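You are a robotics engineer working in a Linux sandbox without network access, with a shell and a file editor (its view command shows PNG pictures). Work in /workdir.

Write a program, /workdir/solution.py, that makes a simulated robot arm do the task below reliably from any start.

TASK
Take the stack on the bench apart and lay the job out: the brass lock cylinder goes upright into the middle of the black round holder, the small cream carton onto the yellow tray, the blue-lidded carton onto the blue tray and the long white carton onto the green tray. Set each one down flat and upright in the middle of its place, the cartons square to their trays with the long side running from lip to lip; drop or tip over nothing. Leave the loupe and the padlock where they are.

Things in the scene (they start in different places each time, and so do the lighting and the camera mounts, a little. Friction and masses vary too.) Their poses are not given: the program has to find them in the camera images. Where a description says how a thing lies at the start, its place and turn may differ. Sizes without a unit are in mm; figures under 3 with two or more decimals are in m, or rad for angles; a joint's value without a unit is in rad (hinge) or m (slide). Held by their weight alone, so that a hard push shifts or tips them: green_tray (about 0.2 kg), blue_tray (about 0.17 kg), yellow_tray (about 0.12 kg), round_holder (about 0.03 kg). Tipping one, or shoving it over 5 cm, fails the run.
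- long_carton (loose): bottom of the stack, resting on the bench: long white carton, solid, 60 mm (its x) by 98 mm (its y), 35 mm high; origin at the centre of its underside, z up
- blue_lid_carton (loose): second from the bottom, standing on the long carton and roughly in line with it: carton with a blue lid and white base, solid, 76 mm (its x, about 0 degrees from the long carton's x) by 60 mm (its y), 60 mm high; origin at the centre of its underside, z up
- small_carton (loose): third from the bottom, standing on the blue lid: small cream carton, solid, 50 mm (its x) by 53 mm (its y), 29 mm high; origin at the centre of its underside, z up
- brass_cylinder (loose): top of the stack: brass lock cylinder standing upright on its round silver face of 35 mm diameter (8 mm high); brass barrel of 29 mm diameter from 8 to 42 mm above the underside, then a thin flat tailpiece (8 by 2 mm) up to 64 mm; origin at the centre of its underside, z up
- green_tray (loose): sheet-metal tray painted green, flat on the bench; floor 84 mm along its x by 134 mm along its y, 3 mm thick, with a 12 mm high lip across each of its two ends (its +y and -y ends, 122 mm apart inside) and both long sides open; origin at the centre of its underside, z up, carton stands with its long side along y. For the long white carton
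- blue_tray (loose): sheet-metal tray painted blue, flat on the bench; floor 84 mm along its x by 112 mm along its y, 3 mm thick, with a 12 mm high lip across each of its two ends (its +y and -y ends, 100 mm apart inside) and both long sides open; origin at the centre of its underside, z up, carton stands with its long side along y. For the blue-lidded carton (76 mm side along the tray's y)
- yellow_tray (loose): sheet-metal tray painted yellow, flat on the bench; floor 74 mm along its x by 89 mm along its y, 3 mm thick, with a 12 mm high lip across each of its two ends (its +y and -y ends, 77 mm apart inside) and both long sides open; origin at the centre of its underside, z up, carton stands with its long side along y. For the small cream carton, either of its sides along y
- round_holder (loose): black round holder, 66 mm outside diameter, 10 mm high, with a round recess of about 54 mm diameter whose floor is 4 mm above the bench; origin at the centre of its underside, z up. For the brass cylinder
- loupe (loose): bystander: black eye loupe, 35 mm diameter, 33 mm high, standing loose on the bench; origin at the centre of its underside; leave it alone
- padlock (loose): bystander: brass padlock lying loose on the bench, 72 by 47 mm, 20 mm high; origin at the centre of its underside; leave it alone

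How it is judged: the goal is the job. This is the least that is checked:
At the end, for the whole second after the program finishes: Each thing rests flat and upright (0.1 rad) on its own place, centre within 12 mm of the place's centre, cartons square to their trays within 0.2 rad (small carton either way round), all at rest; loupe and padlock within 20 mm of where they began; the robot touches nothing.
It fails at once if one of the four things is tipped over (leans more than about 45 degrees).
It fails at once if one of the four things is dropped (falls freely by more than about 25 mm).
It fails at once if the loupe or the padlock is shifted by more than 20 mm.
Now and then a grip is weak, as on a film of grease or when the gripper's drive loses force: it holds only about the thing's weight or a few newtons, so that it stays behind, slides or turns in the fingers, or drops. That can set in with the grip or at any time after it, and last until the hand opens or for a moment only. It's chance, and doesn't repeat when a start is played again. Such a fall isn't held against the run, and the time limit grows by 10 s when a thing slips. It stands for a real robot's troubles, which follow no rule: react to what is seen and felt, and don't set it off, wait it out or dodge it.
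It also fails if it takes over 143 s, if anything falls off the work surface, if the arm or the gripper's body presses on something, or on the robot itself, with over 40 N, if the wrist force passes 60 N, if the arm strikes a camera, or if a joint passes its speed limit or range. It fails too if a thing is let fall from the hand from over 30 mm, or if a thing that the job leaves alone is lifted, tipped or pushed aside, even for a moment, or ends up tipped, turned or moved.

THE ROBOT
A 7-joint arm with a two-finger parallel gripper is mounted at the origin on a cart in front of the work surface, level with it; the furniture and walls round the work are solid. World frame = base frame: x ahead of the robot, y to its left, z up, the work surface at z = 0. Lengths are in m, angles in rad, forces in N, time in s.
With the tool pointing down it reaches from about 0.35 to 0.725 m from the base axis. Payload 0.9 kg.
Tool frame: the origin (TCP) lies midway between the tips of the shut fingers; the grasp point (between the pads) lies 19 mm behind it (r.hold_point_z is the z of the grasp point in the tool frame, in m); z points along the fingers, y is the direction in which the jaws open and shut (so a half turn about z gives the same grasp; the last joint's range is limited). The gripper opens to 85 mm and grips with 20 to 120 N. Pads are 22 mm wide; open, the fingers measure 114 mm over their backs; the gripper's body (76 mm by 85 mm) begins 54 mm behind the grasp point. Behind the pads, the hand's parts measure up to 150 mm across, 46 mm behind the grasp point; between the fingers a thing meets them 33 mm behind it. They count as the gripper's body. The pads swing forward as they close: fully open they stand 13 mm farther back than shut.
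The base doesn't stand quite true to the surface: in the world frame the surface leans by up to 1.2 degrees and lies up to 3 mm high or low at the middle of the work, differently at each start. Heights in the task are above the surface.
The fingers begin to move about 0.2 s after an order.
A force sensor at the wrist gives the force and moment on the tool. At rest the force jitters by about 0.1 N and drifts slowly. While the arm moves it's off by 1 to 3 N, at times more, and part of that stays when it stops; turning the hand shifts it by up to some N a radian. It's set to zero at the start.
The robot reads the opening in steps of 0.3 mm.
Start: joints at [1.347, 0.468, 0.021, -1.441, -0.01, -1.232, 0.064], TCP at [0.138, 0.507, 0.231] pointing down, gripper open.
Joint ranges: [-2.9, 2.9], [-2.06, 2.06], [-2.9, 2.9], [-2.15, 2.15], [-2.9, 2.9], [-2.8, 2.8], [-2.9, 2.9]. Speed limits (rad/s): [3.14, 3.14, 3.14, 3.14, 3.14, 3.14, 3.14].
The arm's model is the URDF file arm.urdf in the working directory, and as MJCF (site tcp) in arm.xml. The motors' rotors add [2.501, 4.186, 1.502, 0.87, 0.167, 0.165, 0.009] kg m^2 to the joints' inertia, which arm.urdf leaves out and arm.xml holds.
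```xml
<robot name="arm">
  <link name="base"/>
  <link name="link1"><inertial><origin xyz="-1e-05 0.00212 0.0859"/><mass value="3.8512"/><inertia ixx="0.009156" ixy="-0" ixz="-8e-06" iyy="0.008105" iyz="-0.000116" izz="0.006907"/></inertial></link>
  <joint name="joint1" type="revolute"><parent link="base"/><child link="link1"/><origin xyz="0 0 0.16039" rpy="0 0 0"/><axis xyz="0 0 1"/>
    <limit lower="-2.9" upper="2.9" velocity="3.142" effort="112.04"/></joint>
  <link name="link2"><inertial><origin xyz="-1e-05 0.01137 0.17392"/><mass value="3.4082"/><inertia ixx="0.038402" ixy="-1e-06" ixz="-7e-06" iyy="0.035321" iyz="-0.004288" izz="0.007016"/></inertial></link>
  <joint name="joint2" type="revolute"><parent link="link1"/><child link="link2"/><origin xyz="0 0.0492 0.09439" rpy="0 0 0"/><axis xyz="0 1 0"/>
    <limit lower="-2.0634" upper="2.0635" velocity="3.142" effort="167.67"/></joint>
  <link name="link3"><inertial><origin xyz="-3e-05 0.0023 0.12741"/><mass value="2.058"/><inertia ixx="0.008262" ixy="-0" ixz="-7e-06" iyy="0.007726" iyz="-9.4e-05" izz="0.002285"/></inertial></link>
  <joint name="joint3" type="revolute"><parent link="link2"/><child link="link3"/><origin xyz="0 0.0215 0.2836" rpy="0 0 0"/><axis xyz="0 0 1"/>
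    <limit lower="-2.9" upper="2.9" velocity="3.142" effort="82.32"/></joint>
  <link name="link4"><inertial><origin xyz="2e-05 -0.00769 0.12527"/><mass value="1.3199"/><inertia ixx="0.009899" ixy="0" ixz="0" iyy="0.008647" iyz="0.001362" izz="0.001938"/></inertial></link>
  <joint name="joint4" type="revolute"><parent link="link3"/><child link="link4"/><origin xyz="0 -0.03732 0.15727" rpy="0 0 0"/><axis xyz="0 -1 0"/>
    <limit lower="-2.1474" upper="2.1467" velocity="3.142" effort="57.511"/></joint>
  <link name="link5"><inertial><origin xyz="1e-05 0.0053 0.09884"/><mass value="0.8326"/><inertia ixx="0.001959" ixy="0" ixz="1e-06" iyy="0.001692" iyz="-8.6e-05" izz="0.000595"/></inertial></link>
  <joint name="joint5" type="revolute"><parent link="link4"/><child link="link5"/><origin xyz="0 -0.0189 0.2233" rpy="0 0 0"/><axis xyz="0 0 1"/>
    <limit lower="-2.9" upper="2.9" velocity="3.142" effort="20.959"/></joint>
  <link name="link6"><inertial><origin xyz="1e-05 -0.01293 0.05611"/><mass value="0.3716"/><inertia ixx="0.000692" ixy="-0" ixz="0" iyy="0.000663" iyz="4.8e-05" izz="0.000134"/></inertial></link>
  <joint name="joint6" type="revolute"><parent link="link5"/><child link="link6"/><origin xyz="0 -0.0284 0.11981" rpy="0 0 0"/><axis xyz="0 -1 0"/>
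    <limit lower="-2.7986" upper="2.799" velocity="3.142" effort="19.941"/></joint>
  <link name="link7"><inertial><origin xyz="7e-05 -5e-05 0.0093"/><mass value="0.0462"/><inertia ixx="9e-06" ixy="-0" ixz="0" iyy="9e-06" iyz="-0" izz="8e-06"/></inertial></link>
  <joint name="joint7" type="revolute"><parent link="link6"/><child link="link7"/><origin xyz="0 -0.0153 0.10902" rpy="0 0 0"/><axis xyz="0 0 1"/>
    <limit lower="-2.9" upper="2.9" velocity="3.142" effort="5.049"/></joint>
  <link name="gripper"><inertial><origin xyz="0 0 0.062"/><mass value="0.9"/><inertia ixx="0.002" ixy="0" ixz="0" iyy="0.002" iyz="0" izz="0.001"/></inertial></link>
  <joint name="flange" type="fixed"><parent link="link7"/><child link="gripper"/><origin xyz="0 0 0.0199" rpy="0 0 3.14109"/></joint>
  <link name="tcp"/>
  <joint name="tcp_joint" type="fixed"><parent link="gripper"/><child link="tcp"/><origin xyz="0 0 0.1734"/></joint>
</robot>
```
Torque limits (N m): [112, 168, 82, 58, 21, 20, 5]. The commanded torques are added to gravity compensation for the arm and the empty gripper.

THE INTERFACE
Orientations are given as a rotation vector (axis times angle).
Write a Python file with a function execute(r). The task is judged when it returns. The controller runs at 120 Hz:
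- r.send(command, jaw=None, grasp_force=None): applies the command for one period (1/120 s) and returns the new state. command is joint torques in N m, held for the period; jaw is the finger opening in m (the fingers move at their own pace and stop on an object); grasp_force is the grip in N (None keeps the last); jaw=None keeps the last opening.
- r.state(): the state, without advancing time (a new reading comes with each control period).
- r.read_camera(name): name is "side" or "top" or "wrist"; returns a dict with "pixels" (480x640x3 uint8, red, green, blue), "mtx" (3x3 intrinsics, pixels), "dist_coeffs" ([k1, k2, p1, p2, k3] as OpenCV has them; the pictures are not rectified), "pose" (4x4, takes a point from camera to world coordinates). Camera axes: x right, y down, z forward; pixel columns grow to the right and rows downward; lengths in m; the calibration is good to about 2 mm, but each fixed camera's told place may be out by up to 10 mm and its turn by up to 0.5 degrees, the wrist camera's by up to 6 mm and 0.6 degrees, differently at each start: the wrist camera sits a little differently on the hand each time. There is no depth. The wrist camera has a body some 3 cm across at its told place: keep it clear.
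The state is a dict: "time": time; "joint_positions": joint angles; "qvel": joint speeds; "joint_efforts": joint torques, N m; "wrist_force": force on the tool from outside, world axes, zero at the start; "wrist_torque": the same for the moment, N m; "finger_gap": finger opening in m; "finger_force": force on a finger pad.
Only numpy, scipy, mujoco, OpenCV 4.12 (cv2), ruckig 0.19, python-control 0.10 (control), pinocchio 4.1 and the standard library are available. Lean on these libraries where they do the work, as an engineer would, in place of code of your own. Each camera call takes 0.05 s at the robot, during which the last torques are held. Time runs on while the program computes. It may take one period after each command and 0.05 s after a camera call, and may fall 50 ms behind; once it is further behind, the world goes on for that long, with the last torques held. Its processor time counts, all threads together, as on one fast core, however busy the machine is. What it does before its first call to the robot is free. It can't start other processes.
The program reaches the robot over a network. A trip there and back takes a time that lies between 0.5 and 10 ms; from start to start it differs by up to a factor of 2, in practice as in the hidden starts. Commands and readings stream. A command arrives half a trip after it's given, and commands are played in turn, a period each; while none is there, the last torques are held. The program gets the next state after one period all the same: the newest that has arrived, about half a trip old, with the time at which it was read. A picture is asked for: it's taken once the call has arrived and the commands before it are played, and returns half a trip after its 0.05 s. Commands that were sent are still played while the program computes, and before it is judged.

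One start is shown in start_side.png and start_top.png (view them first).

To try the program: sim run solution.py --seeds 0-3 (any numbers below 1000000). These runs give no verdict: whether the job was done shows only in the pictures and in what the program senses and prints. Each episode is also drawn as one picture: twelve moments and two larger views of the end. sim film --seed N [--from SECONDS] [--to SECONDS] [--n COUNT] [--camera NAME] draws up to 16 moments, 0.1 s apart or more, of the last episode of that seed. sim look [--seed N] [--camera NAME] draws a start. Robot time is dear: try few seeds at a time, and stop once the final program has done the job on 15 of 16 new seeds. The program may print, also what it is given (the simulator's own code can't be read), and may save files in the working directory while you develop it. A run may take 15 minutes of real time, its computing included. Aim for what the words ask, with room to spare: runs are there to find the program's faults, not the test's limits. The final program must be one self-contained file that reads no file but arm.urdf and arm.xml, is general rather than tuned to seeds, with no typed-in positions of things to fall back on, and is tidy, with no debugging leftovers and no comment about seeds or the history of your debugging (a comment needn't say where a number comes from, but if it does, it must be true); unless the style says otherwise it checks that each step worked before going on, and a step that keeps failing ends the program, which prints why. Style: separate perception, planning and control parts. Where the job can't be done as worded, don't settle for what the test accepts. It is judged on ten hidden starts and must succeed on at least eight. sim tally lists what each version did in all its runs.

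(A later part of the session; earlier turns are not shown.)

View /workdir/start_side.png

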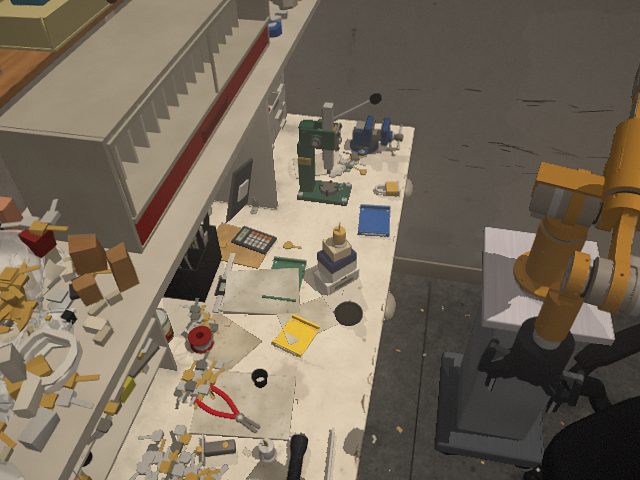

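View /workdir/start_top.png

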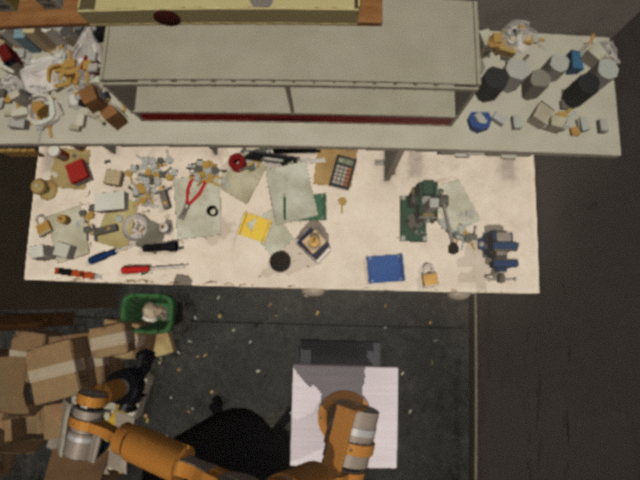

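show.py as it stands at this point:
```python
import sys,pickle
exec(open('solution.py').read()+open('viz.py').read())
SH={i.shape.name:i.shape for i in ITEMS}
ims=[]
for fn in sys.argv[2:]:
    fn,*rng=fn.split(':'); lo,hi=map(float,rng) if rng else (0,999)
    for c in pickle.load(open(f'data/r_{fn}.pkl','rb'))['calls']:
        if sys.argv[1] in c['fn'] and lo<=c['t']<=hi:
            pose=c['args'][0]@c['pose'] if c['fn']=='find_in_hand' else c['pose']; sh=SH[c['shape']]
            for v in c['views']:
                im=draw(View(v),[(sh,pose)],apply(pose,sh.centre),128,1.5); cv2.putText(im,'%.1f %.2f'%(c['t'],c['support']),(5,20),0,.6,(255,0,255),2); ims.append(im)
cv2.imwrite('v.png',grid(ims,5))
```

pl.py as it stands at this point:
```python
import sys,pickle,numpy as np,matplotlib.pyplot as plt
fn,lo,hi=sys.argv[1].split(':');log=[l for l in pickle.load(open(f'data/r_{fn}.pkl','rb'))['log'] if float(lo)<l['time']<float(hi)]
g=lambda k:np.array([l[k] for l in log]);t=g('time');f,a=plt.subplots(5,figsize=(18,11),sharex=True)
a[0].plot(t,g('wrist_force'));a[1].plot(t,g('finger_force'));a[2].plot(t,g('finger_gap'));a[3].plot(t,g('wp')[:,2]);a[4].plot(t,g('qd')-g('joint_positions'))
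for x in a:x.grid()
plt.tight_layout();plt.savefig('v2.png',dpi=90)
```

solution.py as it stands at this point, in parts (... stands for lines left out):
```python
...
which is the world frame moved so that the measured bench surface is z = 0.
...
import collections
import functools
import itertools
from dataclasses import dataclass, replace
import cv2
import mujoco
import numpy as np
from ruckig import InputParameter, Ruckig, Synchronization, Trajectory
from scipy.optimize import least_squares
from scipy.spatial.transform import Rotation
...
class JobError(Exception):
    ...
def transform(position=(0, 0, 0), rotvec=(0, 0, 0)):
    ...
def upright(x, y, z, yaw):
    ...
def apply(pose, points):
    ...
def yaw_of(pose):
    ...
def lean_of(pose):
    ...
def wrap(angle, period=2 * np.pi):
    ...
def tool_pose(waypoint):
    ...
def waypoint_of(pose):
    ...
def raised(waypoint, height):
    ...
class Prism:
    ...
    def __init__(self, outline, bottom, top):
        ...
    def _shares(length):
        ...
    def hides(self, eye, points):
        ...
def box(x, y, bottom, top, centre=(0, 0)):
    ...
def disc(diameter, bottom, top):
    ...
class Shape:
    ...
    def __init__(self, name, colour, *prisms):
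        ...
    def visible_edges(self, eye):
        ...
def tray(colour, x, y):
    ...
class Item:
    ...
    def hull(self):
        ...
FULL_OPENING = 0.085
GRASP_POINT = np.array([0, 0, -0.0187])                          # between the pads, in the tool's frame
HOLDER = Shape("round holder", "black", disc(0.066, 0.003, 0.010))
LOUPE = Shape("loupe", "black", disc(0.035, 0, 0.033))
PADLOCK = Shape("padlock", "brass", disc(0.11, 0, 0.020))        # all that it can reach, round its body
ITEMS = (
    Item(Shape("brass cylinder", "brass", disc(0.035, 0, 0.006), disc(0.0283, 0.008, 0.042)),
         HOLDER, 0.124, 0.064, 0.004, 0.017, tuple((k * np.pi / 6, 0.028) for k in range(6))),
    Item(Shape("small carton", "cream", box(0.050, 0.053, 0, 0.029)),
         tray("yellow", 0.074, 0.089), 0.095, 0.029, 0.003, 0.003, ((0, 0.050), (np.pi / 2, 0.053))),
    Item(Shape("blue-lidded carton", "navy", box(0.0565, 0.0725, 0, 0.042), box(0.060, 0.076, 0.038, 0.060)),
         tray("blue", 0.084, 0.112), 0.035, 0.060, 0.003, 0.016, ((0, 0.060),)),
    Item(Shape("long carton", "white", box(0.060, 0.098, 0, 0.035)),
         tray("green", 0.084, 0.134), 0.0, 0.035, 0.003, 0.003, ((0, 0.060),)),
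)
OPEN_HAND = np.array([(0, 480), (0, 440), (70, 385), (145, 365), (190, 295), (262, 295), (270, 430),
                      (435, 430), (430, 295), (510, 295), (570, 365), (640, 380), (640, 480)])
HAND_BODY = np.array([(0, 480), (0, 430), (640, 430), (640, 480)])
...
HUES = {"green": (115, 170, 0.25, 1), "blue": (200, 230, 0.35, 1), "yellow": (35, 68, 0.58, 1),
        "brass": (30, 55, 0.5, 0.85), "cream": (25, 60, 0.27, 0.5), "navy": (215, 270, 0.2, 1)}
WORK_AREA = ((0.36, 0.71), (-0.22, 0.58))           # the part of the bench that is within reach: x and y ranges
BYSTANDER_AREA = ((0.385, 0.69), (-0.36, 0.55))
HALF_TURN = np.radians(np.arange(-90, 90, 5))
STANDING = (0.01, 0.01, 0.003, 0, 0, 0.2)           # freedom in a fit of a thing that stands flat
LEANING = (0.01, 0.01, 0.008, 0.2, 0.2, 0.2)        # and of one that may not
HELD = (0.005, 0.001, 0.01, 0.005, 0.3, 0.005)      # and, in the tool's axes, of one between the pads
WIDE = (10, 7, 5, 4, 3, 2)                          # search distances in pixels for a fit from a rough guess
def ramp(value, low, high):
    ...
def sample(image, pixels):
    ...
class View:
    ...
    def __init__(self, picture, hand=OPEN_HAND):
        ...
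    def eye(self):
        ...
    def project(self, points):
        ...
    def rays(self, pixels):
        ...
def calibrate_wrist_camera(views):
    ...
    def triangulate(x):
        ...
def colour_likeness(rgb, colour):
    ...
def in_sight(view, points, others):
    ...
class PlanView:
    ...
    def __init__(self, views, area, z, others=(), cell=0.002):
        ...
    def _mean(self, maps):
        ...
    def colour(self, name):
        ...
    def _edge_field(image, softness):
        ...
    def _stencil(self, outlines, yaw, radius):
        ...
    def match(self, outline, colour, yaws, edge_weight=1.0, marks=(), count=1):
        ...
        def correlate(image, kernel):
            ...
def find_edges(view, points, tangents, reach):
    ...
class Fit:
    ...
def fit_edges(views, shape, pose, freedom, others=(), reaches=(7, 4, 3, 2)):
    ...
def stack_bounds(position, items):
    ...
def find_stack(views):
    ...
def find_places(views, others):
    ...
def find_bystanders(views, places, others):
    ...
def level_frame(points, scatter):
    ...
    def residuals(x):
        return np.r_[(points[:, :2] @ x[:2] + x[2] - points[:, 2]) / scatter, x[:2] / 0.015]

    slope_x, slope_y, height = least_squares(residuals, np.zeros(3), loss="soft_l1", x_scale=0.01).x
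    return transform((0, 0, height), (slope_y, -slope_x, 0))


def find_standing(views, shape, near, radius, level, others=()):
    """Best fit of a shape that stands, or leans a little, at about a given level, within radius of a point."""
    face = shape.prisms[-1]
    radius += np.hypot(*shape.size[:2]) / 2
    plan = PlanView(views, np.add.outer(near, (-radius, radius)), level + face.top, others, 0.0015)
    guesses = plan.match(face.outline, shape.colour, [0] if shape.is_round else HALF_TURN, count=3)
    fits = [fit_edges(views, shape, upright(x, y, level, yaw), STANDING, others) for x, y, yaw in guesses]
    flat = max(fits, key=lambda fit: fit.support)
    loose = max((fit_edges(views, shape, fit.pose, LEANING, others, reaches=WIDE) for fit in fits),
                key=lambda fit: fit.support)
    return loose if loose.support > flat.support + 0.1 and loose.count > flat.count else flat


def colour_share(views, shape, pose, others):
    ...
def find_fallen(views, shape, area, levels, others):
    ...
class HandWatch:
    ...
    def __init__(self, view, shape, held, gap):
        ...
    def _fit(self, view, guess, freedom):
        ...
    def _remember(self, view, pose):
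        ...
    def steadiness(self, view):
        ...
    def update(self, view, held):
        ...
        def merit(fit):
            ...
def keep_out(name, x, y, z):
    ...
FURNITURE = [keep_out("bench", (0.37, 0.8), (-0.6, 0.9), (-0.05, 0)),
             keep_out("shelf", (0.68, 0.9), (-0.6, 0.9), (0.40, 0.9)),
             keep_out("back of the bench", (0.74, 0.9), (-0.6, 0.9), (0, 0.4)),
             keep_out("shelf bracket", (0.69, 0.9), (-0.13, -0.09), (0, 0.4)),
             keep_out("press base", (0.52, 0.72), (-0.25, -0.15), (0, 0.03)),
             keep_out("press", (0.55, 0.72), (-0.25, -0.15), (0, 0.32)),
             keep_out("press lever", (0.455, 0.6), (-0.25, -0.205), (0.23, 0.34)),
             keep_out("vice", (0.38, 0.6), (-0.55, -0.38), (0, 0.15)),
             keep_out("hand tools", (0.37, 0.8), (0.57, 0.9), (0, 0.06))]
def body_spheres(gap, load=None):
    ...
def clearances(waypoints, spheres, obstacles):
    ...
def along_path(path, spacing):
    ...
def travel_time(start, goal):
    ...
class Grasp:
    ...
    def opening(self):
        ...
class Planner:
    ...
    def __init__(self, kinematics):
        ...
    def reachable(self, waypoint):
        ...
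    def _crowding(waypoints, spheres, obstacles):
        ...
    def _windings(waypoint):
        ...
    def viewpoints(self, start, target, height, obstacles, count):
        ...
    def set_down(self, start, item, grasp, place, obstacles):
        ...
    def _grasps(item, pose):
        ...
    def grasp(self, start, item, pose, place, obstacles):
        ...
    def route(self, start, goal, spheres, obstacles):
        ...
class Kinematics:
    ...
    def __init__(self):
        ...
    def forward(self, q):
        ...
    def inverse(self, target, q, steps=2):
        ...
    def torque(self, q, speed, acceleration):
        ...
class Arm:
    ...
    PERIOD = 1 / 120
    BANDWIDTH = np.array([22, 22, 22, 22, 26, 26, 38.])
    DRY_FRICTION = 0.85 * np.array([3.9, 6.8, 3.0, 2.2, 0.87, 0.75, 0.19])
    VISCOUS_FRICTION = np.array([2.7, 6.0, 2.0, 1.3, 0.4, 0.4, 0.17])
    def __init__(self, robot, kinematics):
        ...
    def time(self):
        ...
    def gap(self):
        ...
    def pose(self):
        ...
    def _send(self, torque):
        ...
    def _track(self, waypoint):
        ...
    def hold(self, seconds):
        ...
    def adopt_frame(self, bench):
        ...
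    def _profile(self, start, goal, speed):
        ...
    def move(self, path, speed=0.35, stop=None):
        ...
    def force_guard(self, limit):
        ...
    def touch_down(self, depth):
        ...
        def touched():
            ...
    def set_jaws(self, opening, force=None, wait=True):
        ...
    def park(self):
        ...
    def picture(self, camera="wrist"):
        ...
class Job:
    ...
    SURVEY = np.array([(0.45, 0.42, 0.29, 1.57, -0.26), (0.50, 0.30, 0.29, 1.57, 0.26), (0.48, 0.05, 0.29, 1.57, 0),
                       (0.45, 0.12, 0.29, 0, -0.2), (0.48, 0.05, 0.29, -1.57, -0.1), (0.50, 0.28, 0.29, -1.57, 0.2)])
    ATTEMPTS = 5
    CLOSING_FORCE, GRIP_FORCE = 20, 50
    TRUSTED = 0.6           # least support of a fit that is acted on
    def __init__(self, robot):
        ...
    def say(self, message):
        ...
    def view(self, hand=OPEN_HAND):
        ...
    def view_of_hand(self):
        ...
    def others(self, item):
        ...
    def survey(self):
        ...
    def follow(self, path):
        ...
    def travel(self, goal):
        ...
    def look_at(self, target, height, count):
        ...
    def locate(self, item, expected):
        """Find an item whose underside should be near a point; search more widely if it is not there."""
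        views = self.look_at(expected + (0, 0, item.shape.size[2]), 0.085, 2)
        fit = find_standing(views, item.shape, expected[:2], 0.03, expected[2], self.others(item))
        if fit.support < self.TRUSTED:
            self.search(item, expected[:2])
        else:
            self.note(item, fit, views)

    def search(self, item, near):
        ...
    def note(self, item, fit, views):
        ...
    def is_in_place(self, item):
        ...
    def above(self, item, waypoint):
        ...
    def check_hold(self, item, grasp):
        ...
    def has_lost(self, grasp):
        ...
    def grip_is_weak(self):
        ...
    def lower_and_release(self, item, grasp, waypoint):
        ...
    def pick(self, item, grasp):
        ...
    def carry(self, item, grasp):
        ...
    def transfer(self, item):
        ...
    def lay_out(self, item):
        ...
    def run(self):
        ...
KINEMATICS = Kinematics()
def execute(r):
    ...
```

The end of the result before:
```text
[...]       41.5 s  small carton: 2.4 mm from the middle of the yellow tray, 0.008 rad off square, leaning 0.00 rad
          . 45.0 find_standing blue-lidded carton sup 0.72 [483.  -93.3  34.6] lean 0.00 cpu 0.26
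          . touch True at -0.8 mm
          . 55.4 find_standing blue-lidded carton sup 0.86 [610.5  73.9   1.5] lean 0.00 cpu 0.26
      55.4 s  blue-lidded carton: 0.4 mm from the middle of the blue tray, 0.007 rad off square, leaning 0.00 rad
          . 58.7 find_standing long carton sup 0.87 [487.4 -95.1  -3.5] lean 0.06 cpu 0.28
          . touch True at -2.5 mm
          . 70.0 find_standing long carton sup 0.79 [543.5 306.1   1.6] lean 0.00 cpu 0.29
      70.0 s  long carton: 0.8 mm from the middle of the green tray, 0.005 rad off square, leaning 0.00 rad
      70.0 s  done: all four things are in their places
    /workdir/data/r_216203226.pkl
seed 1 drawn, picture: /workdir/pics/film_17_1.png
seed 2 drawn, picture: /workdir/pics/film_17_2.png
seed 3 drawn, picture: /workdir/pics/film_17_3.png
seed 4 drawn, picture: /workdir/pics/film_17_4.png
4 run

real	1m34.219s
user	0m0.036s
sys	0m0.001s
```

```bash
cd /workdir; cat > m.py <<'E'
import sys,pickle,glob
exec(open('solution.py').read()+open('viz.py').read())
np.set_printoptions(precision=3,suppress=True)
for n in ('216167192','216150749'):
    d=pickle.load(open(f'data/r_{n}.pkl','rb'));c=d['calls'][-1];print(c['stack'],{k:p[:2,3] for k,p in c['places'].items()},[p[:2,3] for p in c['by']],d['log'][-1]['wp'])
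E
python m.py; python show.py '' 216211341:60:99 216203226:28:46 216203226:56:99; python pl.py 216203226:14:80
```

View /workdir/v.png

View /workdir/v2.png

```text
[ 0.458 -0.111] {'round holder': array([0.496, 0.017]), 'yellow tray': array([0.564, 0.312]), 'blue tray': array([ 0.601, -0.055]), 'green tray': array([0.583, 0.134])} [array([0.499, 0.534]), array([0.635, 0.02 ])] [ 0.416 -0.11   0.209 -0.638  0.   ]
[0.508 0.04 ] {'round holder': array([ 0.549, -0.052]), 'yellow tray': array([0.596, 0.283]), 'blue tray': array([0.472, 0.372]), 'green tray': array([0.454, 0.211])} [array([0.603, 0.382]), array([ 0.437, -0.25 ])] [0.506 0.039 0.251 0.479 0.   ]
```

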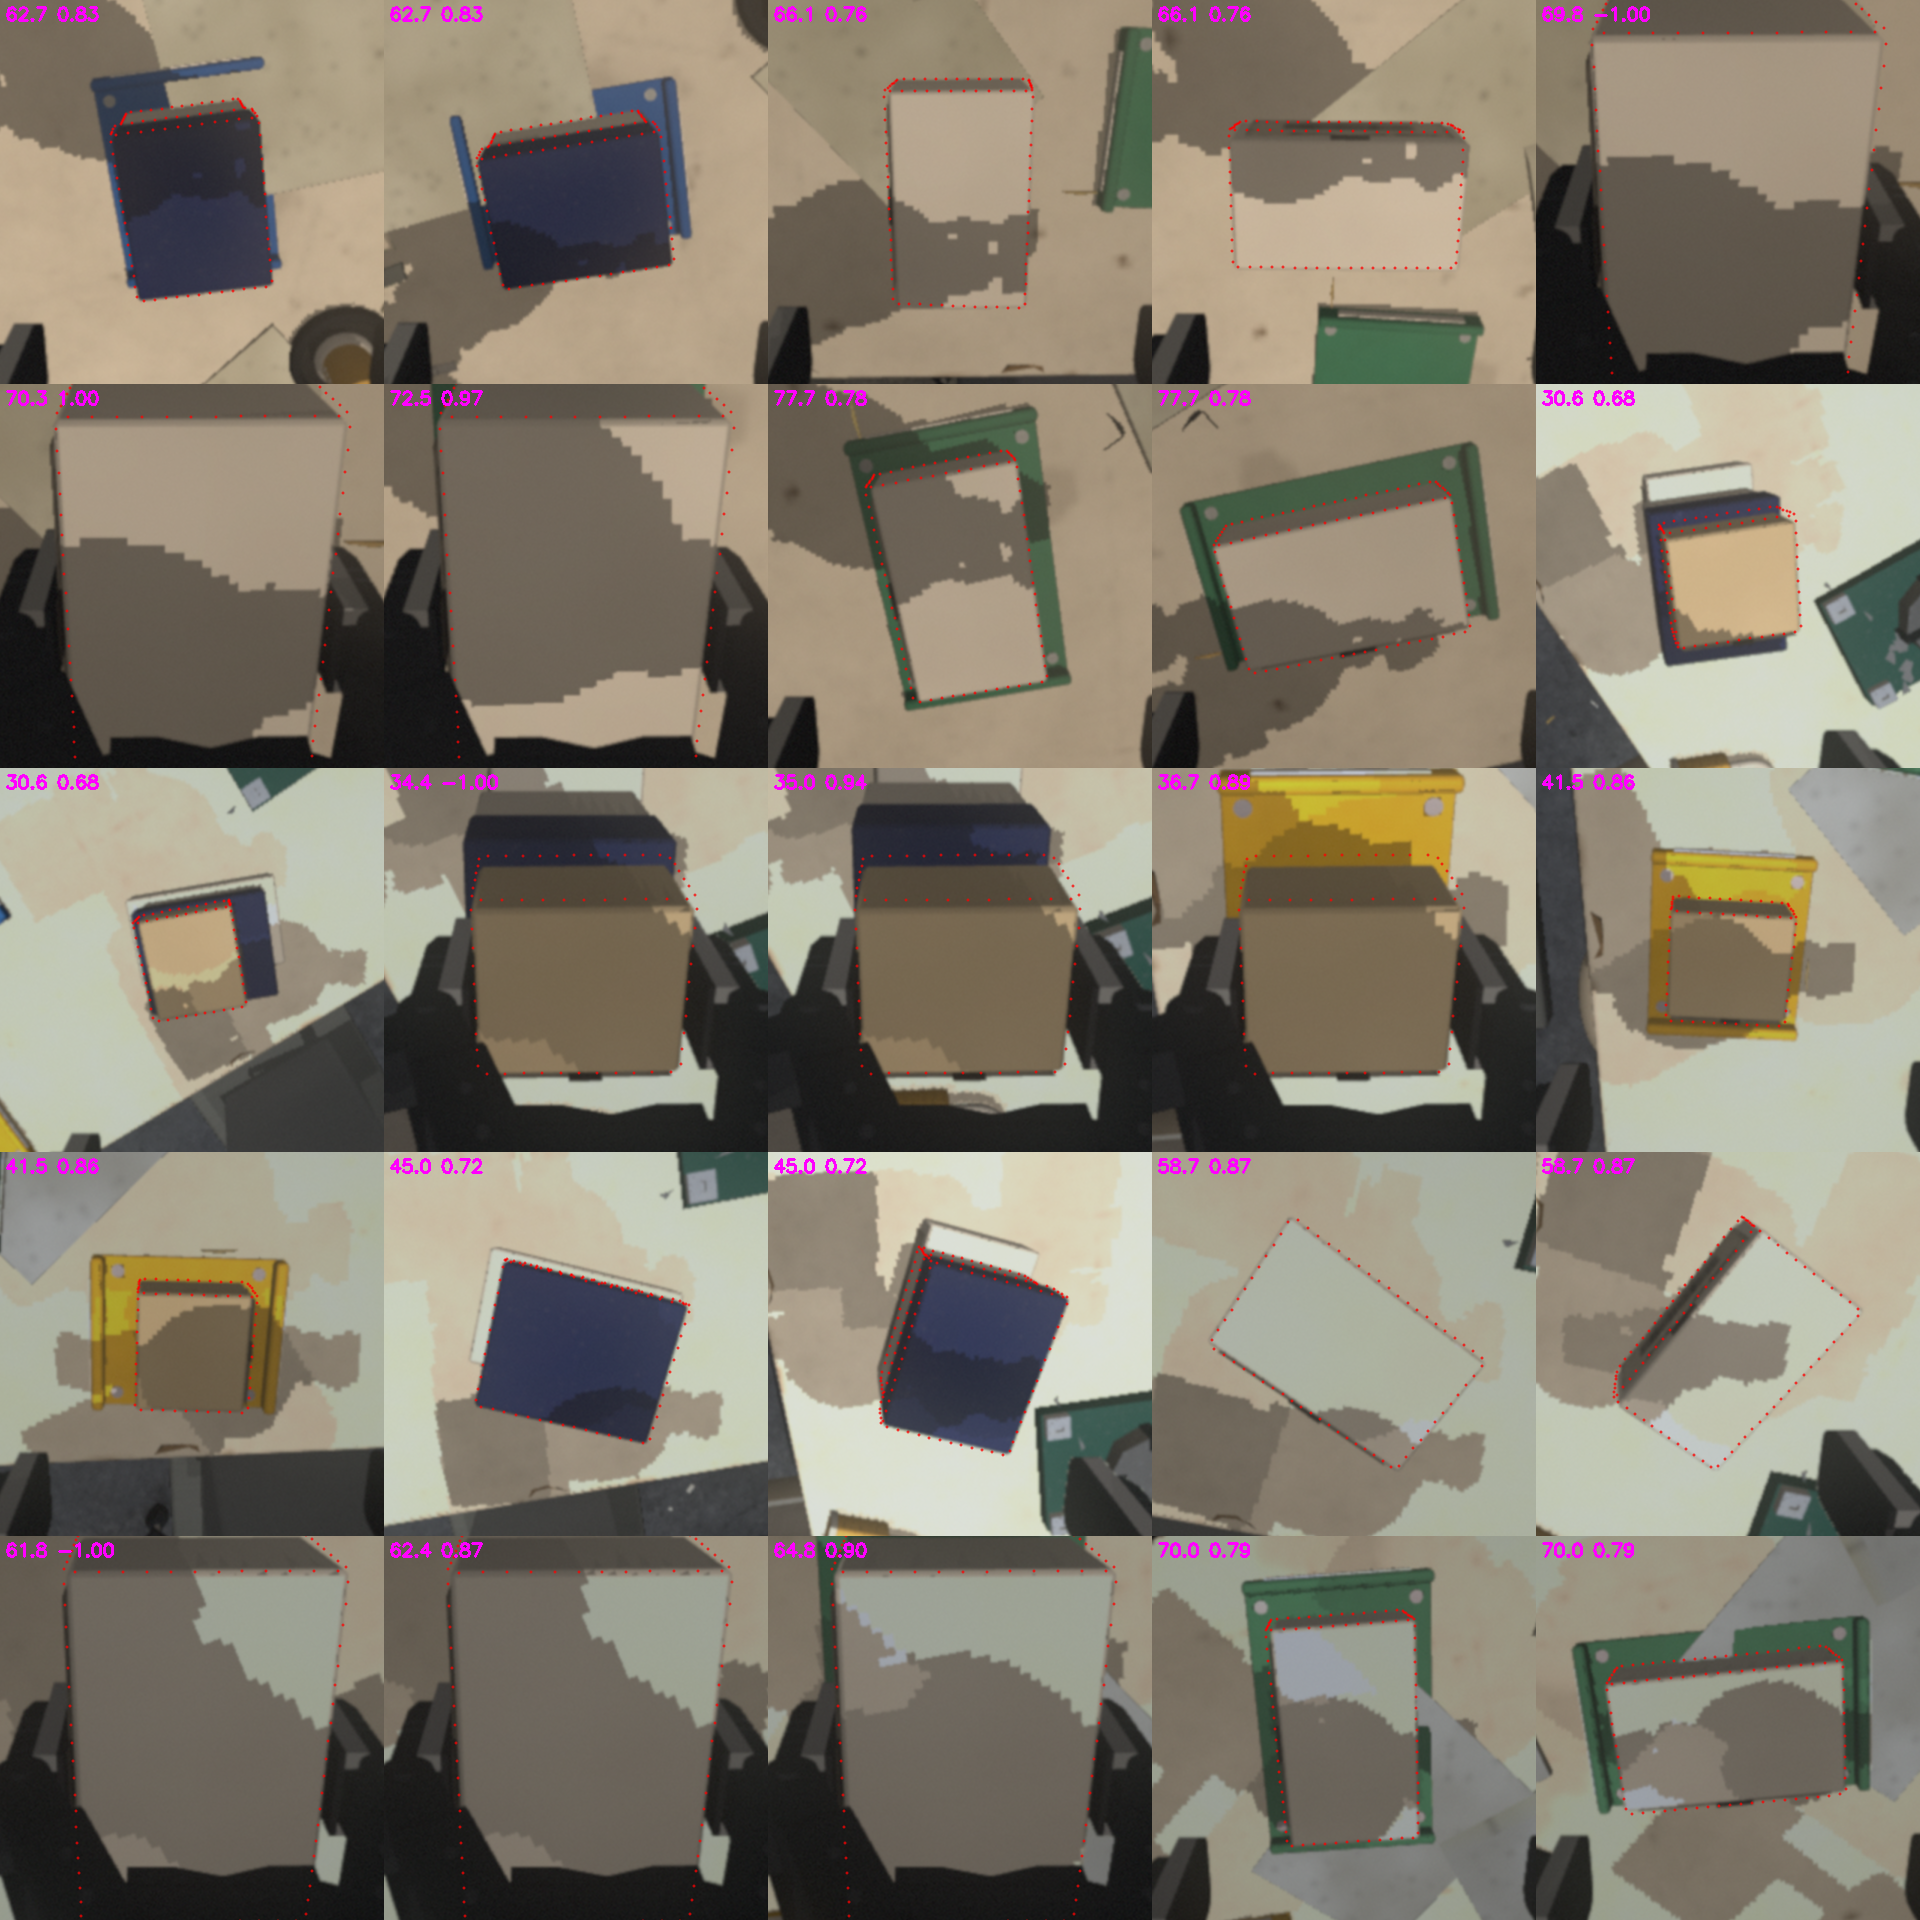

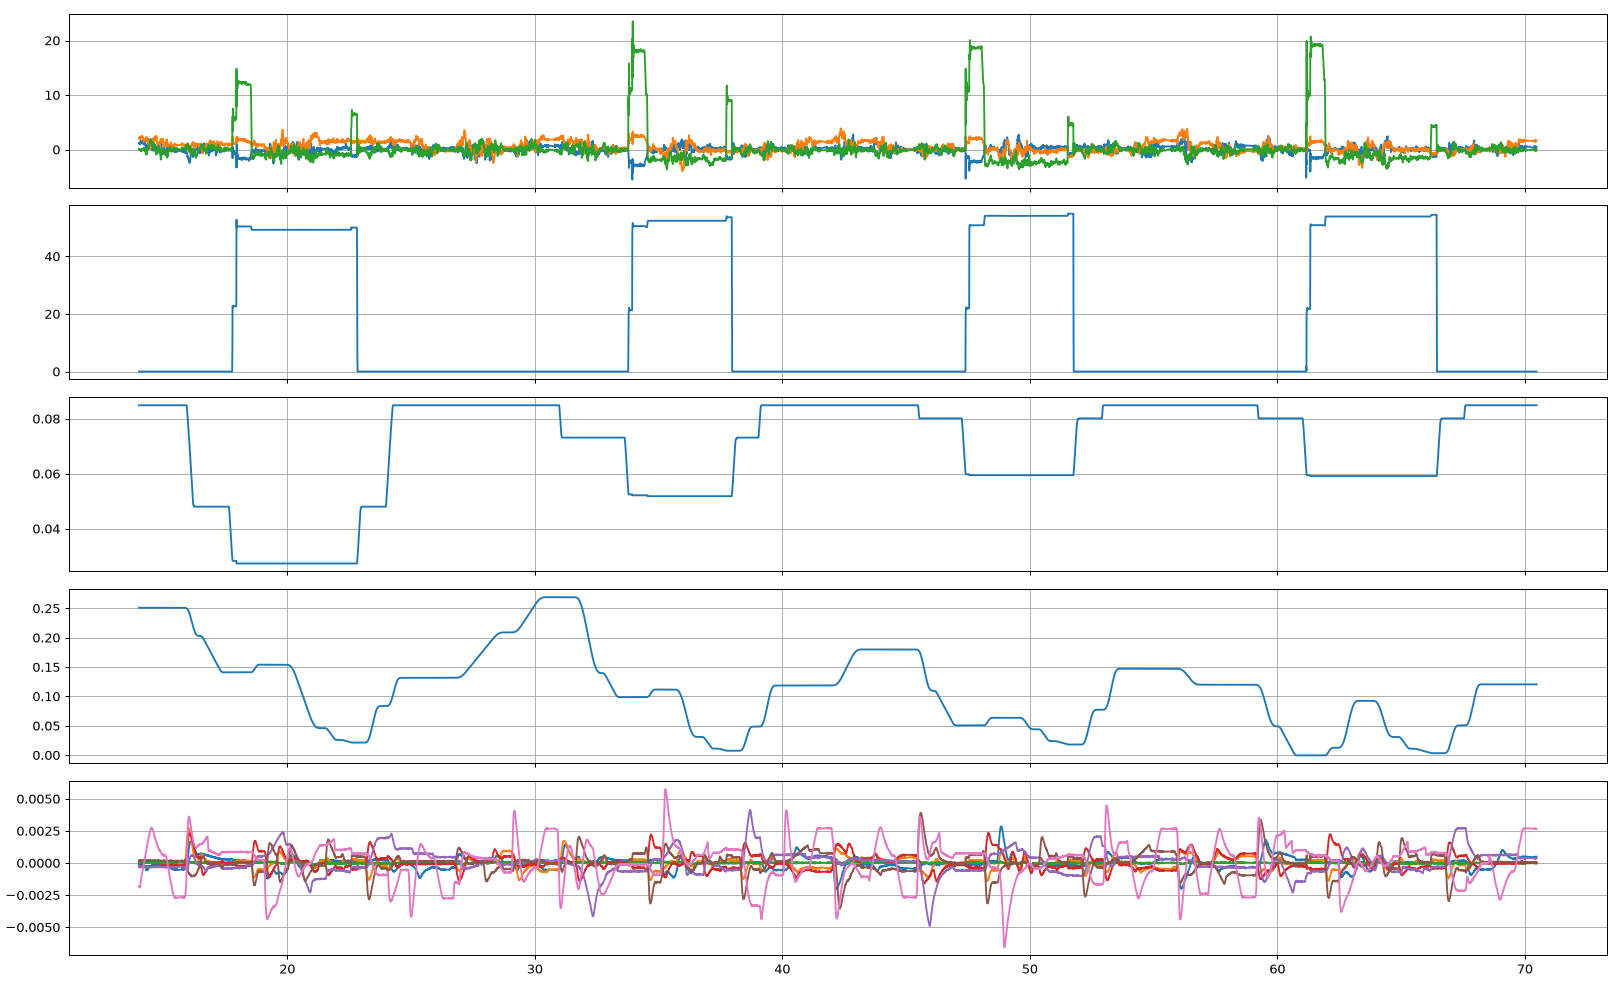

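```bash
cd /workdir; cat > off.py <<'E'
import sys,pickle,glob,os,time
exec(open('solution.py').read()+open('viz.py').read())
np.set_printoptions(precision=3,suppress=True,linewidth=160)
IT={i.shape.name:i for i in ITEMS};PL={i.place.name:i.place for i in ITEMS}
def calls(fn='find_standing'):
    for f in sorted(glob.glob('data/r_*')):
        for c in pickle.load(open(f,'rb'))['calls']:
            if c['fn']==fn:
                c['f']=f[7:-4];c['V']=[View(v) for v in c['views']]
                if 'poses' in c: c['others']=[(IT[n].hull,p) for n,p in c['poses'].items() if n!=c['shape']]+[(PL[n],p) for n,p in c['places'].items()]
                yield c
def surveys():
  for fn in sorted(glob.glob('data/[sr]_*')):
    cache='/tmp/c_'+os.path.basename(fn)
    if not os.path.exists(cache):
        d=pickle.load(open(fn,'rb'));pics=d[1] if 's_' in fn else d['pics'];pickle.dump((pics,calibrate_wrist_camera([View(p) for p in pics[2:]])),open(cache,'wb'))
    pics,(X,P)=pickle.load(open(cache,'rb'));V=[View(p) for p in pics[2:]];F=[View(p,None) for p in pics[:2]]
    Bn=level_frame(P[abs(P[:,2])<.02]-(0,0,.004),.002)
    for v in V: v.pose=v.pose@X
    for v in V+F: v.pose=np.linalg.inv(Bn)@v.pose
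    yield fn,V,F
E
cat > m.py <<'E'
exec(open('off.py').read())
C=list(calls())
for name,opts in (('long carton',[(x,y,b,.035) for x in (.057,.058,.059,.06) for y in (.096,.097,.098) for b in (0,.002)]),('small carton',[(x,y,0,.029) for x in (.049,.05) for y in (.05,.051,.052,.053)])):
  for o in opts:
    sh=Shape('','',box(*o));fs=[]
    for c in C:
      if c['shape']==name:
        z=c['args'][2];z=.095 if z>.05 else (0 if z==0 else .003)
        f=fit_edges(c['V'],sh,upright(*c['pose'][:2,3],z,yaw_of(c['pose'])),STANDING,c['others']);fs.append((f.support,1e3*(f.pose[2,3]-z)))
    print(name,o,np.mean(fs,0),np.min(fs,0)[0])
ims=[]
for fn,V,F in list(surveys())[3:9]:
    pv=PlanView(V,((.36,.52),(-.32,-.16)),.02,cell=.0005);k=pv.seen.sum((1,2)).argmax();ims.append(pv.layers[2][...,::-1].copy())
    st=find_stack(V+F);o=stack_bounds(st,ITEMS);p=find_bystanders(V,{},o)[0][1]
    ims.append(draw(V[5],[(LOUPE,p)],p[:3,3],40,4))
cv2.imwrite('v.png',grid(ims,6))
E
OMP_NUM_THREADS=1 python m.py
```

View /workdir/v.png

```text
long carton (0.057, 0.096, 0, 0.035) [0.917 1.002] 0.8707865168539326
long carton (0.057, 0.096, 0.002, 0.035) [0.869 1.077] 0.7696629213483146
long carton (0.057, 0.097, 0, 0.035) [0.964 0.447] 0.9215686274509803
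long carton (0.057, 0.097, 0.002, 0.035) [0.94  0.409] 0.869281045751634
long carton (0.057, 0.098, 0, 0.035) [ 0.919 -0.041] 0.8354430379746836
long carton (0.057, 0.098, 0.002, 0.035) [0.881 0.014] 0.810126582278481
long carton (0.058, 0.096, 0, 0.035) [0.903 0.662] 0.8360655737704918
long carton (0.058, 0.096, 0.002, 0.035) [0.859 0.608] 0.8087431693989071
long carton (0.058, 0.097, 0, 0.035) [ 0.948 -0.19 ] 0.8907103825136612
long carton (0.058, 0.097, 0.002, 0.035) [ 0.941 -0.216] 0.8743169398907104
long carton (0.058, 0.098, 0, 0.035) [ 0.917 -0.768] 0.851063829787234
long carton (0.058, 0.098, 0.002, 0.035) [ 0.916 -0.741] 0.8563829787234043
long carton (0.059, 0.096, 0, 0.035) [0.789 0.29 ] 0.6751592356687898
long carton (0.059, 0.096, 0.002, 0.035) [0.775 0.128] 0.6560509554140127
long carton (0.059, 0.097, 0, 0.035) [ 0.847 -0.09 ] 0.73224043715847
long carton (0.059, 0.097, 0.002, 0.035) [ 0.842 -0.449] 0.7898089171974523
long carton (0.059, 0.098, 0, 0.035) [ 0.816 -1.018] 0.7127659574468085
long carton (0.059, 0.098, 0.002, 0.035) [ 0.836 -1.199] 0.7606382978723404
long carton (0.06, 0.096, 0, 0.035) [0.761 0.292] 0.7377049180327869
long carton (0.06, 0.096, 0.002, 0.035) [0.75  0.425] 0.6830601092896175
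long carton (0.06, 0.097, 0, 0.035) [ 0.809 -0.199] 0.7814207650273224
long carton (0.06, 0.097, 0.002, 0.035) [ 0.789 -0.241] 0.6878980891719745
long carton (0.06, 0.098, 0, 0.035) [ 0.78  -0.786] 0.6728395061728395
long carton (0.06, 0.098, 0.002, 0.035) [ 0.792 -1.105] 0.7037037037037037
small carton (0.049, 0.05, 0, 0.029) [0.731 1.451] 0.6693548387096774
small carton (0.049, 0.051, 0, 0.029) [0.789 1.553] 0.6785714285714286
small carton (0.049, 0.052, 0, 0.029) [0.889 1.616] 0.7928571428571428
small carton (0.049, 0.053, 0, 0.029) [0.87  1.046] 0.7448275862068966
small carton (0.05, 0.05, 0, 0.029) [0.681 0.788] 0.5428571428571428
small carton (0.05, 0.051, 0, 0.029) [0.701 0.757] 0.55
small carton (0.05, 0.052, 0, 0.029) [0.806 0.988] 0.6642857142857143
small carton (0.05, 0.053, 0, 0.029) [0.827 0.549] 0.6620689655172414
```

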